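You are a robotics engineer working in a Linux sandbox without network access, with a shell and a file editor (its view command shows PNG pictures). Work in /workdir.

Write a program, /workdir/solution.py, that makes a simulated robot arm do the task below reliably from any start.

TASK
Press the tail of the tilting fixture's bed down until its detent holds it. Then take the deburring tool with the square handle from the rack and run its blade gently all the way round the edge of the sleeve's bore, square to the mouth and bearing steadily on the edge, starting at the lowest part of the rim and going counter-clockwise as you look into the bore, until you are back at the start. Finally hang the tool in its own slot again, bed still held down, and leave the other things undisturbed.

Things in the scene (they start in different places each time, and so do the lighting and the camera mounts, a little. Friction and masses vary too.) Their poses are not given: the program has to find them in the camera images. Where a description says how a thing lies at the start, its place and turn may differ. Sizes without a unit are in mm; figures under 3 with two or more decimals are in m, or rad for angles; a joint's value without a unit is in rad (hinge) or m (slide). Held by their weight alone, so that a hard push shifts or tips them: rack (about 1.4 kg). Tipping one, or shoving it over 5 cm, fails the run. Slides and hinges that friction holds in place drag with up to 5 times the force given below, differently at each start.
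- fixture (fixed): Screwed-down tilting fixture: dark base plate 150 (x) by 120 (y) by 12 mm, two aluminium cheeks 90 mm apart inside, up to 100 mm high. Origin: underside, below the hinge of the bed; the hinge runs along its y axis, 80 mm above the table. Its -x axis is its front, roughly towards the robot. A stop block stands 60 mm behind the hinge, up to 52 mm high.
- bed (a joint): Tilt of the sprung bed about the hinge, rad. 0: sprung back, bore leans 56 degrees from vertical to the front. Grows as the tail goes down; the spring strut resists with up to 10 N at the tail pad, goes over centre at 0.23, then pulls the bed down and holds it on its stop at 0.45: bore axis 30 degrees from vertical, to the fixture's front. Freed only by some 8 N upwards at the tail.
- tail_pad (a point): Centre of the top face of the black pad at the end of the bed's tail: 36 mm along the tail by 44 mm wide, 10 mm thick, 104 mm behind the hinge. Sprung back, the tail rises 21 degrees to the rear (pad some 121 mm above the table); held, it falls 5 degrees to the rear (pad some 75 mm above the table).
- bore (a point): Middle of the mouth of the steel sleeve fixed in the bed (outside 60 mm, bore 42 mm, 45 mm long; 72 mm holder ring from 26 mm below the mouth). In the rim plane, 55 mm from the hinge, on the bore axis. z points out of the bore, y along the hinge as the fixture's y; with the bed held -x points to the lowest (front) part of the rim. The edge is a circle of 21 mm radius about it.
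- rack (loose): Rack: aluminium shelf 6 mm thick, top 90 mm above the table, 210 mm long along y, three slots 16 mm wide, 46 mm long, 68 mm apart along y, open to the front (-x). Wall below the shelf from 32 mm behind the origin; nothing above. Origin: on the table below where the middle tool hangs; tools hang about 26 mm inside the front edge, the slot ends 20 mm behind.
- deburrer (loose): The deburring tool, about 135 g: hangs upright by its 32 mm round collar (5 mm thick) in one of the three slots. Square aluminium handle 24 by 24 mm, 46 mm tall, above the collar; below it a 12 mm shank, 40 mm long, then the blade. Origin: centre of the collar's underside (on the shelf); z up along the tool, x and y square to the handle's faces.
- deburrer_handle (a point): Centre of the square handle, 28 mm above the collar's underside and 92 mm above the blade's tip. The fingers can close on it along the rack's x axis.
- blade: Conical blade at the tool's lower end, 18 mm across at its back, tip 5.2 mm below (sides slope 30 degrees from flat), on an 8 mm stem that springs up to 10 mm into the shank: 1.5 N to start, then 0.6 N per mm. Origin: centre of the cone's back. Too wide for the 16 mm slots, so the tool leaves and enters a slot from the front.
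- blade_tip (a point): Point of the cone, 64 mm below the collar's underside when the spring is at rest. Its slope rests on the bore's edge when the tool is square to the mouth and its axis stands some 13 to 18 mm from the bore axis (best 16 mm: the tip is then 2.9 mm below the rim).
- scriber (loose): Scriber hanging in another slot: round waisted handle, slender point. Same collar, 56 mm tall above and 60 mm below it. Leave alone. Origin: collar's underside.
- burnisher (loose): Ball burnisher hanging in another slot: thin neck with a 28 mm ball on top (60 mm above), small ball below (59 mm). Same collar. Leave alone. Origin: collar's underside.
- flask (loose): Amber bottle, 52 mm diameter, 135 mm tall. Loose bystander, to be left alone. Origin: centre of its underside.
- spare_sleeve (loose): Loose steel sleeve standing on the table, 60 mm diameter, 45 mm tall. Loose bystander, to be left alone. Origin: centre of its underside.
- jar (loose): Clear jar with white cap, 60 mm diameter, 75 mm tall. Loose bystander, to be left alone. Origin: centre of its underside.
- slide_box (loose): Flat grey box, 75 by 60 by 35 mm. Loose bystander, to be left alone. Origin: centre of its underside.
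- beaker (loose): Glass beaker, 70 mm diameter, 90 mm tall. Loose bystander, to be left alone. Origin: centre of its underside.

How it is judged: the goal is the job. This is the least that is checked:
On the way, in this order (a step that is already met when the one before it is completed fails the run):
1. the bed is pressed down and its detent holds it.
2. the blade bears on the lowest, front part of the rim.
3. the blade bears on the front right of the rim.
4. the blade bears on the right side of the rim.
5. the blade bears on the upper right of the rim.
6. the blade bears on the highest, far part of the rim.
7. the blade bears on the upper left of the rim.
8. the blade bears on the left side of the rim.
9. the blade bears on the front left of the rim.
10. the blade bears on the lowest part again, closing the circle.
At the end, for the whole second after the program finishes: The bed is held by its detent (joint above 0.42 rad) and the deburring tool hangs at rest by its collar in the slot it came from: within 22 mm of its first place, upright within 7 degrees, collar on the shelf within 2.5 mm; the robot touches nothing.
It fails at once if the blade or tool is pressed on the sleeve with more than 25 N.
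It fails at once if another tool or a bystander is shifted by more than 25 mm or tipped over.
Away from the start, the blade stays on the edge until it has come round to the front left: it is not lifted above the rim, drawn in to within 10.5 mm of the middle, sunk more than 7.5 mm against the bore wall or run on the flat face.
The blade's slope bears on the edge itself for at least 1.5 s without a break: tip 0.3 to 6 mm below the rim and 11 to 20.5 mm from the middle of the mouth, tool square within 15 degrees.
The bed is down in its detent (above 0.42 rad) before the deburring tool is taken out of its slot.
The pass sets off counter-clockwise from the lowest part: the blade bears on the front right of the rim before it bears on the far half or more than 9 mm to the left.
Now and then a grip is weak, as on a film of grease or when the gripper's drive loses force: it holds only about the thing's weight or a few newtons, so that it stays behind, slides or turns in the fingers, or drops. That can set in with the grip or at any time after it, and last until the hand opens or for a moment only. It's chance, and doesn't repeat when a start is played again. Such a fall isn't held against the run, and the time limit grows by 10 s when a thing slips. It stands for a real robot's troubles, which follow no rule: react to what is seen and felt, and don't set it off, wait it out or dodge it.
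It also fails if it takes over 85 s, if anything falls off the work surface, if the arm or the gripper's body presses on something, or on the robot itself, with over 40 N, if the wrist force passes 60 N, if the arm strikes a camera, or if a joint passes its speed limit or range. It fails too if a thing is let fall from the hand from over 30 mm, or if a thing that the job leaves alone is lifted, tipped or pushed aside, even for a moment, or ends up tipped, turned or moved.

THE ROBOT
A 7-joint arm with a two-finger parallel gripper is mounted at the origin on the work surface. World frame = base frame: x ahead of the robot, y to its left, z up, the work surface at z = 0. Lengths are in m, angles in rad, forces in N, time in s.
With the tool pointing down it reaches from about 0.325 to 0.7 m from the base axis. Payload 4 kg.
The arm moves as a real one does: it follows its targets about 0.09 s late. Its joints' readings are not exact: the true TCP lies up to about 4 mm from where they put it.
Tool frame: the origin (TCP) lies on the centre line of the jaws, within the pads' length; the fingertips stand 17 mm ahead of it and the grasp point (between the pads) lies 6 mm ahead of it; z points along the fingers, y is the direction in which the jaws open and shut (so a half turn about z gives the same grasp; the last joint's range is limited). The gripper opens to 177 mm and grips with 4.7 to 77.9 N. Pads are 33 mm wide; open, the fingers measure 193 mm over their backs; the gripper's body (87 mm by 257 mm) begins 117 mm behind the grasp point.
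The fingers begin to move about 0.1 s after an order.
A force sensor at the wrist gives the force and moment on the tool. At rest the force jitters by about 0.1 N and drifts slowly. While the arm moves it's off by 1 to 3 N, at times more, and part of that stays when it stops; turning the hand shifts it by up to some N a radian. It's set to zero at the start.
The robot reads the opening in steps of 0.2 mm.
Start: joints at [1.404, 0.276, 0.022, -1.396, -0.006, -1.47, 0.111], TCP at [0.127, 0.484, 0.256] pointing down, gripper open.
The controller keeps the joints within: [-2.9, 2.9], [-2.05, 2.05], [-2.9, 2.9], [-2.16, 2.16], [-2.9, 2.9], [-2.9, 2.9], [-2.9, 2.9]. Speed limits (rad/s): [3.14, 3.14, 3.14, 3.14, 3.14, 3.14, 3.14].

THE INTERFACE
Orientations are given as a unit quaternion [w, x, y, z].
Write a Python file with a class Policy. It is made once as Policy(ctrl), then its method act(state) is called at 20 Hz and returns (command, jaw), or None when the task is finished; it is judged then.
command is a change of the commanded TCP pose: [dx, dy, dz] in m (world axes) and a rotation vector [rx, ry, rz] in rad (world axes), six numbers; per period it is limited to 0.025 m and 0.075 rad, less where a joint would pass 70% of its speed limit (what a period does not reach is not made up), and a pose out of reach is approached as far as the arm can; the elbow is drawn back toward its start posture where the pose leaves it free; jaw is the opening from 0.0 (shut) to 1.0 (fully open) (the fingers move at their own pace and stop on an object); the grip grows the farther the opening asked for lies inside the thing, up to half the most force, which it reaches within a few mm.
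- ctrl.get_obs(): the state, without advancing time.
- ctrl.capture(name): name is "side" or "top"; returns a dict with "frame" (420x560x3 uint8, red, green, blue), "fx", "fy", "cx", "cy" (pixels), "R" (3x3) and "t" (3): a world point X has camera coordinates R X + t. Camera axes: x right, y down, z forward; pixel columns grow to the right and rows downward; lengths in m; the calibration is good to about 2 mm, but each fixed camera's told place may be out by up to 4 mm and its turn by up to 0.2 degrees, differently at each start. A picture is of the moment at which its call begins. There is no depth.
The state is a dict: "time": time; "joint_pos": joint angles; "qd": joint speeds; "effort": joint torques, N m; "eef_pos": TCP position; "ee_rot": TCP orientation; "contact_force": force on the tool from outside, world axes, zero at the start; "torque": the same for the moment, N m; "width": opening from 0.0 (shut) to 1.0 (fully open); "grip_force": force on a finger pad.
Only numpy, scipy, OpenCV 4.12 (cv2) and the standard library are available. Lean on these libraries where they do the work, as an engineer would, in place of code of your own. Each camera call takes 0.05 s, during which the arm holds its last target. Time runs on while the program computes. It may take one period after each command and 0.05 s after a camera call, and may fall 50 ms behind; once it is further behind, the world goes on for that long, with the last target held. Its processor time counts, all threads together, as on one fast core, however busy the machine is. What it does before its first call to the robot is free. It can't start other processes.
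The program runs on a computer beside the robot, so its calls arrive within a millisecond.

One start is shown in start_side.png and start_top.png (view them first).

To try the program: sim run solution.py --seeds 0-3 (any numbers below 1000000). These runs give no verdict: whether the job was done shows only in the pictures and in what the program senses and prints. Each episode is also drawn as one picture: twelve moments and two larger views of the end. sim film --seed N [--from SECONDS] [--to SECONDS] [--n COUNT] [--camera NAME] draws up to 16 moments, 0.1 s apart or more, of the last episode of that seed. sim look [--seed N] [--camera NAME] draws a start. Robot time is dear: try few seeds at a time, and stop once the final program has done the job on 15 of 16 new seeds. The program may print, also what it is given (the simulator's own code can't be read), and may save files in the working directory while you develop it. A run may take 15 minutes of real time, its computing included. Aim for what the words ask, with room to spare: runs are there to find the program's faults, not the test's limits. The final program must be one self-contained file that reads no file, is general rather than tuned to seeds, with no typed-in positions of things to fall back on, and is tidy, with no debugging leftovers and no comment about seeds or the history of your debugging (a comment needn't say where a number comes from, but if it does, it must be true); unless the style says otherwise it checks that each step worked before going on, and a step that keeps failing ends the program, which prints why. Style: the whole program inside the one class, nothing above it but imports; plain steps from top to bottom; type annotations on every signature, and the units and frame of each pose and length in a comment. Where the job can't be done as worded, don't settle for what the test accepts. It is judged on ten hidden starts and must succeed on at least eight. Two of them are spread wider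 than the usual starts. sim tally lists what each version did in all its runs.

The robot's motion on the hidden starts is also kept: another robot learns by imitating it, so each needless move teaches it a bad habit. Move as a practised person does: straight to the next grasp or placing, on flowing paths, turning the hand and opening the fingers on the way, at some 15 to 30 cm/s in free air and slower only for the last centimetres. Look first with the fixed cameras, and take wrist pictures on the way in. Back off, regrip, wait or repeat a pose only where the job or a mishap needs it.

```bash
cd /workdir; ls -la; sim --help; nproc; python3 -c "import numpy,scipy,cv2;print(numpy.__version__,scipy.__version__,cv2.__version__)"
```

View /workdir/start_side.png

View /workdir/start_top.png

```text
total 572
drwxr-xr-x  3 agent agent   4096 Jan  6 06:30 .
drwxr-xr-x 23 root  root    4096 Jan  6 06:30 ..
drwxr-xr-x  2 agent agent   4096 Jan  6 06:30 pics
-rw-r--r--  1 agent agent 289834 Jan  1  1970 start_side.png
-rw-r--r--  1 agent agent 280103 Jan  1  1970 start_top.png
usage: sim [-h] {run,look,film,tally} ...

positional arguments:
  {run,look,film,tally}

options:
  -h, --help            show this help message and exit
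4
2.3.5 1.16.1 4.12.0
```

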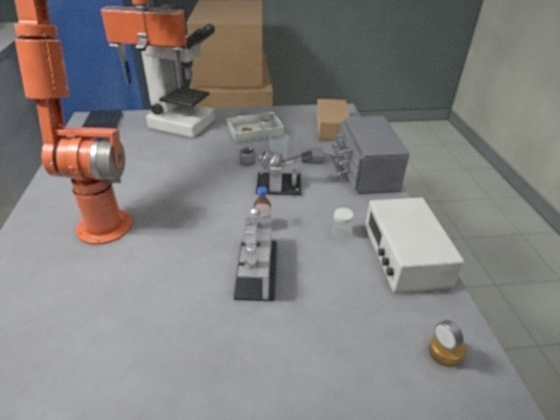

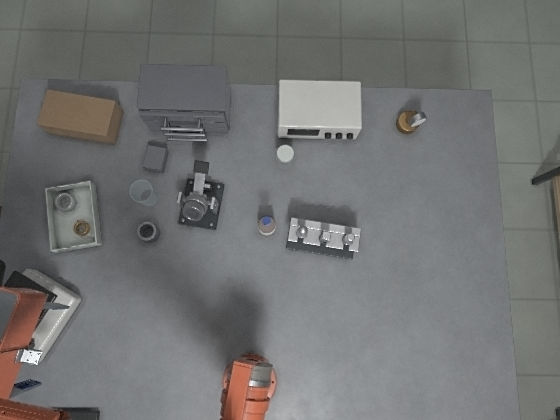

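```bash
cd /workdir; for c in run look film tally; do sim $c --help; done; ls pics; sim tally; python3 -c "import matplotlib; print(matplotlib.__version__)"; python3 -c "import PIL; print(PIL.__version__)"
```

```bash
cd /workdir; python3 -c "
import cv2,numpy as np
a=cv2.imread('start_top.png')[140:280,160:380];b=cv2.imread('start_side.png')[130:310,210:350]
cv2.imwrite('/tmp/a.png',cv2.resize(a,None,fx=6,fy=6,interpolation=cv2.INTER_CUBIC))
cv2.imwrite('/tmp/b.png',cv2.resize(b,None,fx=6,fy=6,interpolation=cv2.INTER_CUBIC))"
```

View /tmp/a.png

View /tmp/b.png

```text
usage: sim run [-h] [--seeds SEEDS] [--film] program

positional arguments:
  program

options:
  -h, --help     show this help message and exit
  --seeds SEEDS
  --film
usage: sim look [-h] [--seed SEED] [--camera CAMERA]

options:
  -h, --help       show this help message and exit
  --seed SEED
  --camera CAMERA
usage: sim film [-h] [--seed SEED] [--from START] [--to STOP] [--n N]
                [--camera CAMERA]

options:
  -h, --help       show this help message and exit
  --seed SEED
  --from START
  --to STOP
  --n N
  --camera CAMERA
usage: sim tally [-h] [program]

positional arguments:
  program

options:
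  -h, --help  show this help message and exit
no runs yet
12.3.0
Traceback (most recent call last):
  File "<string>", line 1, in <module>
    import matplotlib; print(matplotlib.__version__)
    ^^^^^^^^^^^^^^^^^
ModuleNotFoundError: No module named 'matplotlib'
```

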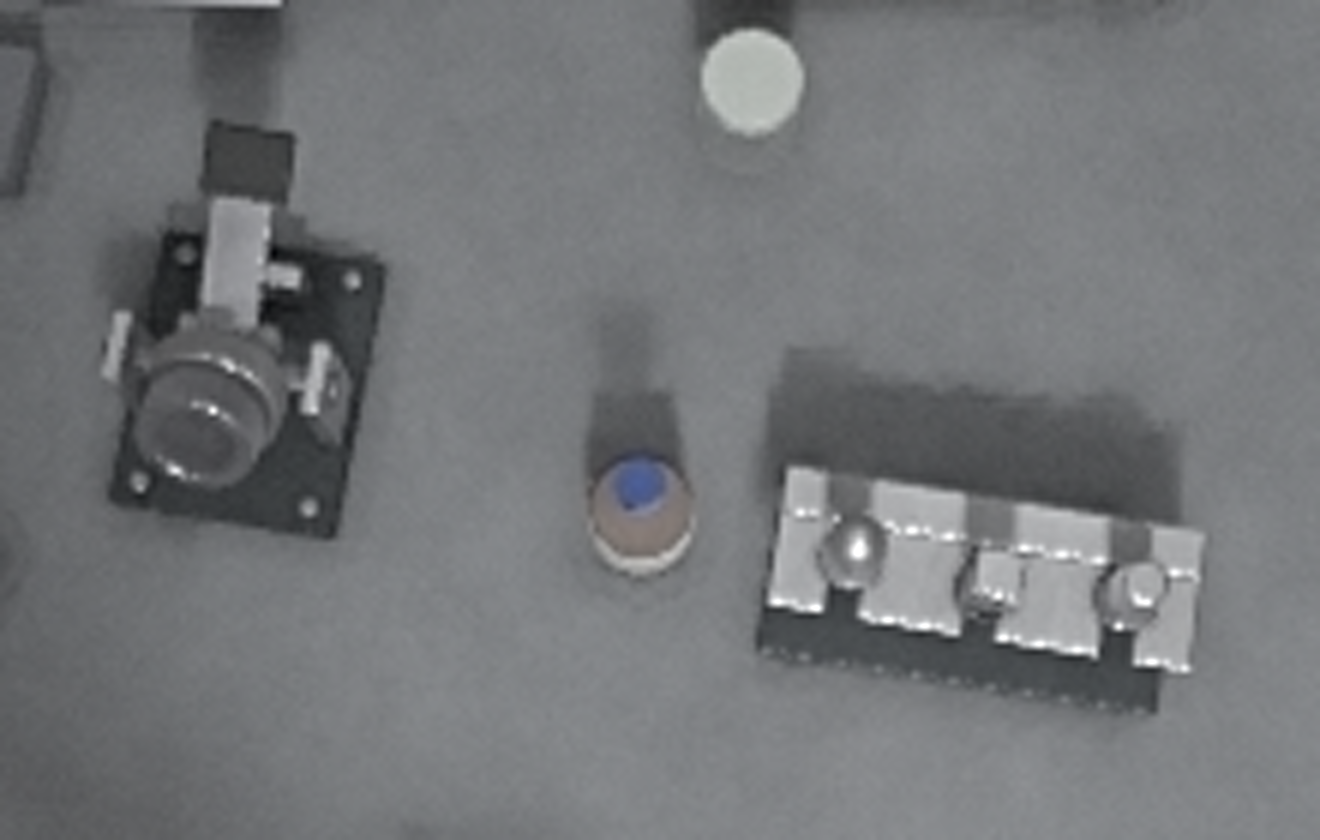

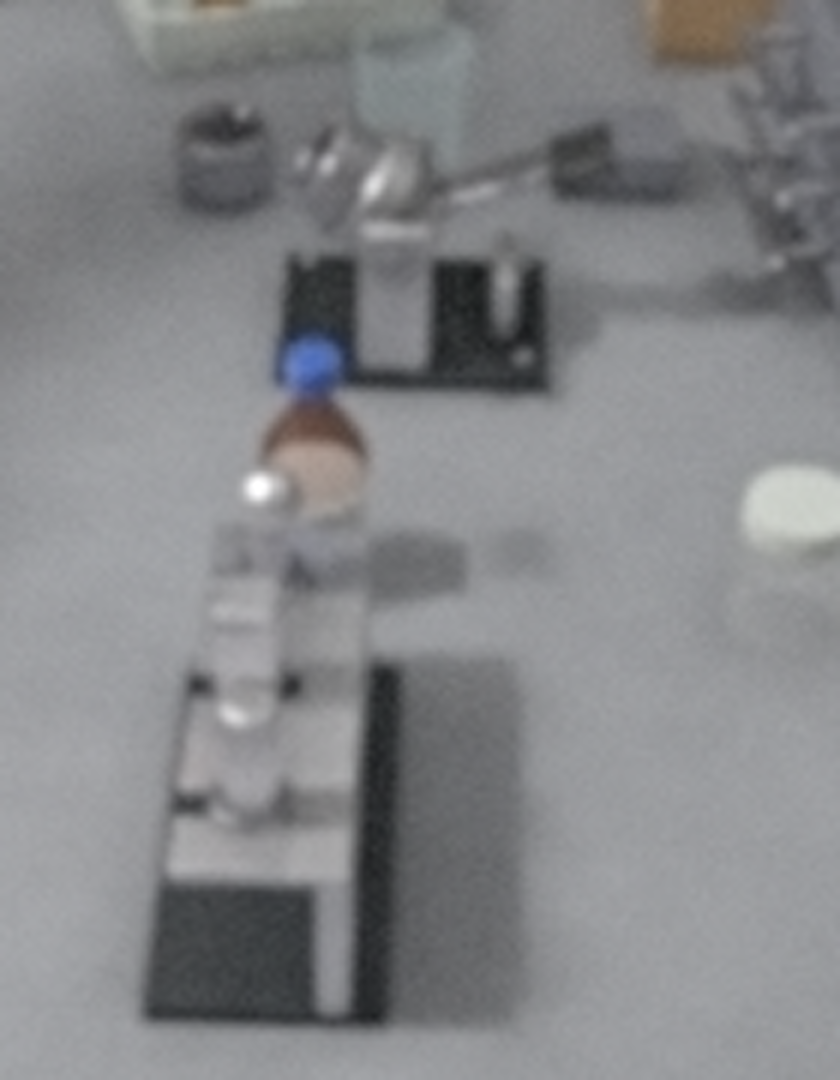

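```bash
cd /workdir; mkdir -p data; cat > grab.py <<'E'
import numpy as np, pickle, os, time
class Policy:
    def __init__(s, ctrl):
        s.c=ctrl
        d={n:[ctrl.capture(n) for _ in range(2)] for n in('top','side')}
        d['obs']=ctrl.get_obs()
        k=len(os.listdir('/workdir/data'))
        pickle.dump(d,open(f'/workdir/data/g{time.time_ns()}.pkl','wb'))
        np.set_printoptions(precision=4,suppress=True)
        for n in('top','side'):
            c=d[n][0];print(n,c['fx'],c['fy'],c['cx'],c['cy'],-np.array(c['R']).T@c['t'],np.array(c['R'])[2])
        print(d['obs'])
    def act(s,st): return None
E
time sim run grab.py --seeds 0-1; ls data pics; sim look --seed 2; ls pics
```

```text
seed 0: ran (1.5 s)
  peaks (forces smoothed over 0.04 s; joint_speed as a share of its limit): {'wrist_N': 0.04, 'joint_speed': 0.0}
  printed:
    top 423.749385613594 423.749385613594 277.3961734392749 214.33931251603755 [ 0.2133 -0.0737  1.3079] [ 0.2296 -0.0027 -0.9733]
    side 414.27772996189447 414.27772996189447 277.22932047782473 206.8074086593185 [ 0.3921 -0.9871  0.7696] [ 0.0972  0.8007 -0.5912]
    {'time': 0.2, 'joint_pos': array([ 1.4054,  0.2757,  0.0261, -1.4001, -0.004 , -1.4678,  0.1119]), 'qd': array([ 0.0005, -0.0007,  0.0011, -0.0001, -0.0009,  0.0005,  0.    ]), 'effort': array([  0.1298, -28.7305,  -0.926 ,  11.6137,  -1.0184,  -0.0579,
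             0.0183]), 'eef_pos': array([0.1234, 0.4838, 0.2539]), 'ee_rot': array([-0.0005,  0.7903,  0.6127, -0.0017]), 'contact_force': array([-0.1362, -0.0304, -0.1653]), 'torque': array([ 0.003 , -0.0104,  0.0151]), 'grip_force': 0.0, 'width': 1.0003551296505073}
seed 1: ran (1.5 s)
  peaks (forces smoothed over 0.04 s; joint_speed as a share of its limit): {'wrist_N': 0.04, 'joint_speed': 0.0}
  printed:
    top 423.749385613594 423.749385613594 277.3961734392749 214.33931251603755 [ 0.1982 -0.0638  1.3306] [ 0.2362 -0.0002 -0.9717]
    side 414.27772996189447 414.27772996189447 277.22932047782473 206.8074086593185 [ 0.3916 -0.9726  0.7838] [ 0.0943  0.7937 -0.6009]
    {'time': 0.2, 'joint_pos': array([ 1.4054,  0.2757,  0.0261, -1.4001, -0.004 , -1.4678,  0.1119]), 'qd': array([-0.0005,  0.0003, -0.0001, -0.0009, -0.0002,  0.0009,  0.0003]), 'effort': array([  0.1155, -28.7477,  -0.8977,  11.6248,  -1.0371,  -0.0575,
             0.0077]), 'eef_pos': array([0.1234, 0.4838, 0.2538]), 'ee_rot': array([-0.0005,  0.7903,  0.6127, -0.0017]), 'contact_force': array([-0.0071, -0.0623, -0.112 ]), 'torque': array([ 0.0028, -0.0108,  0.0015]), 'grip_force': 0.0, 'width': 1.0003551296505073}
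2 run
data:
g1799217066613030564.pkl
g1799217066685386446.pkl

pics:
picture: /workdir/pics/look_1.png
look_1.png

real	0m2.636s
user	0m0.017s
sys	0m0.008s
```

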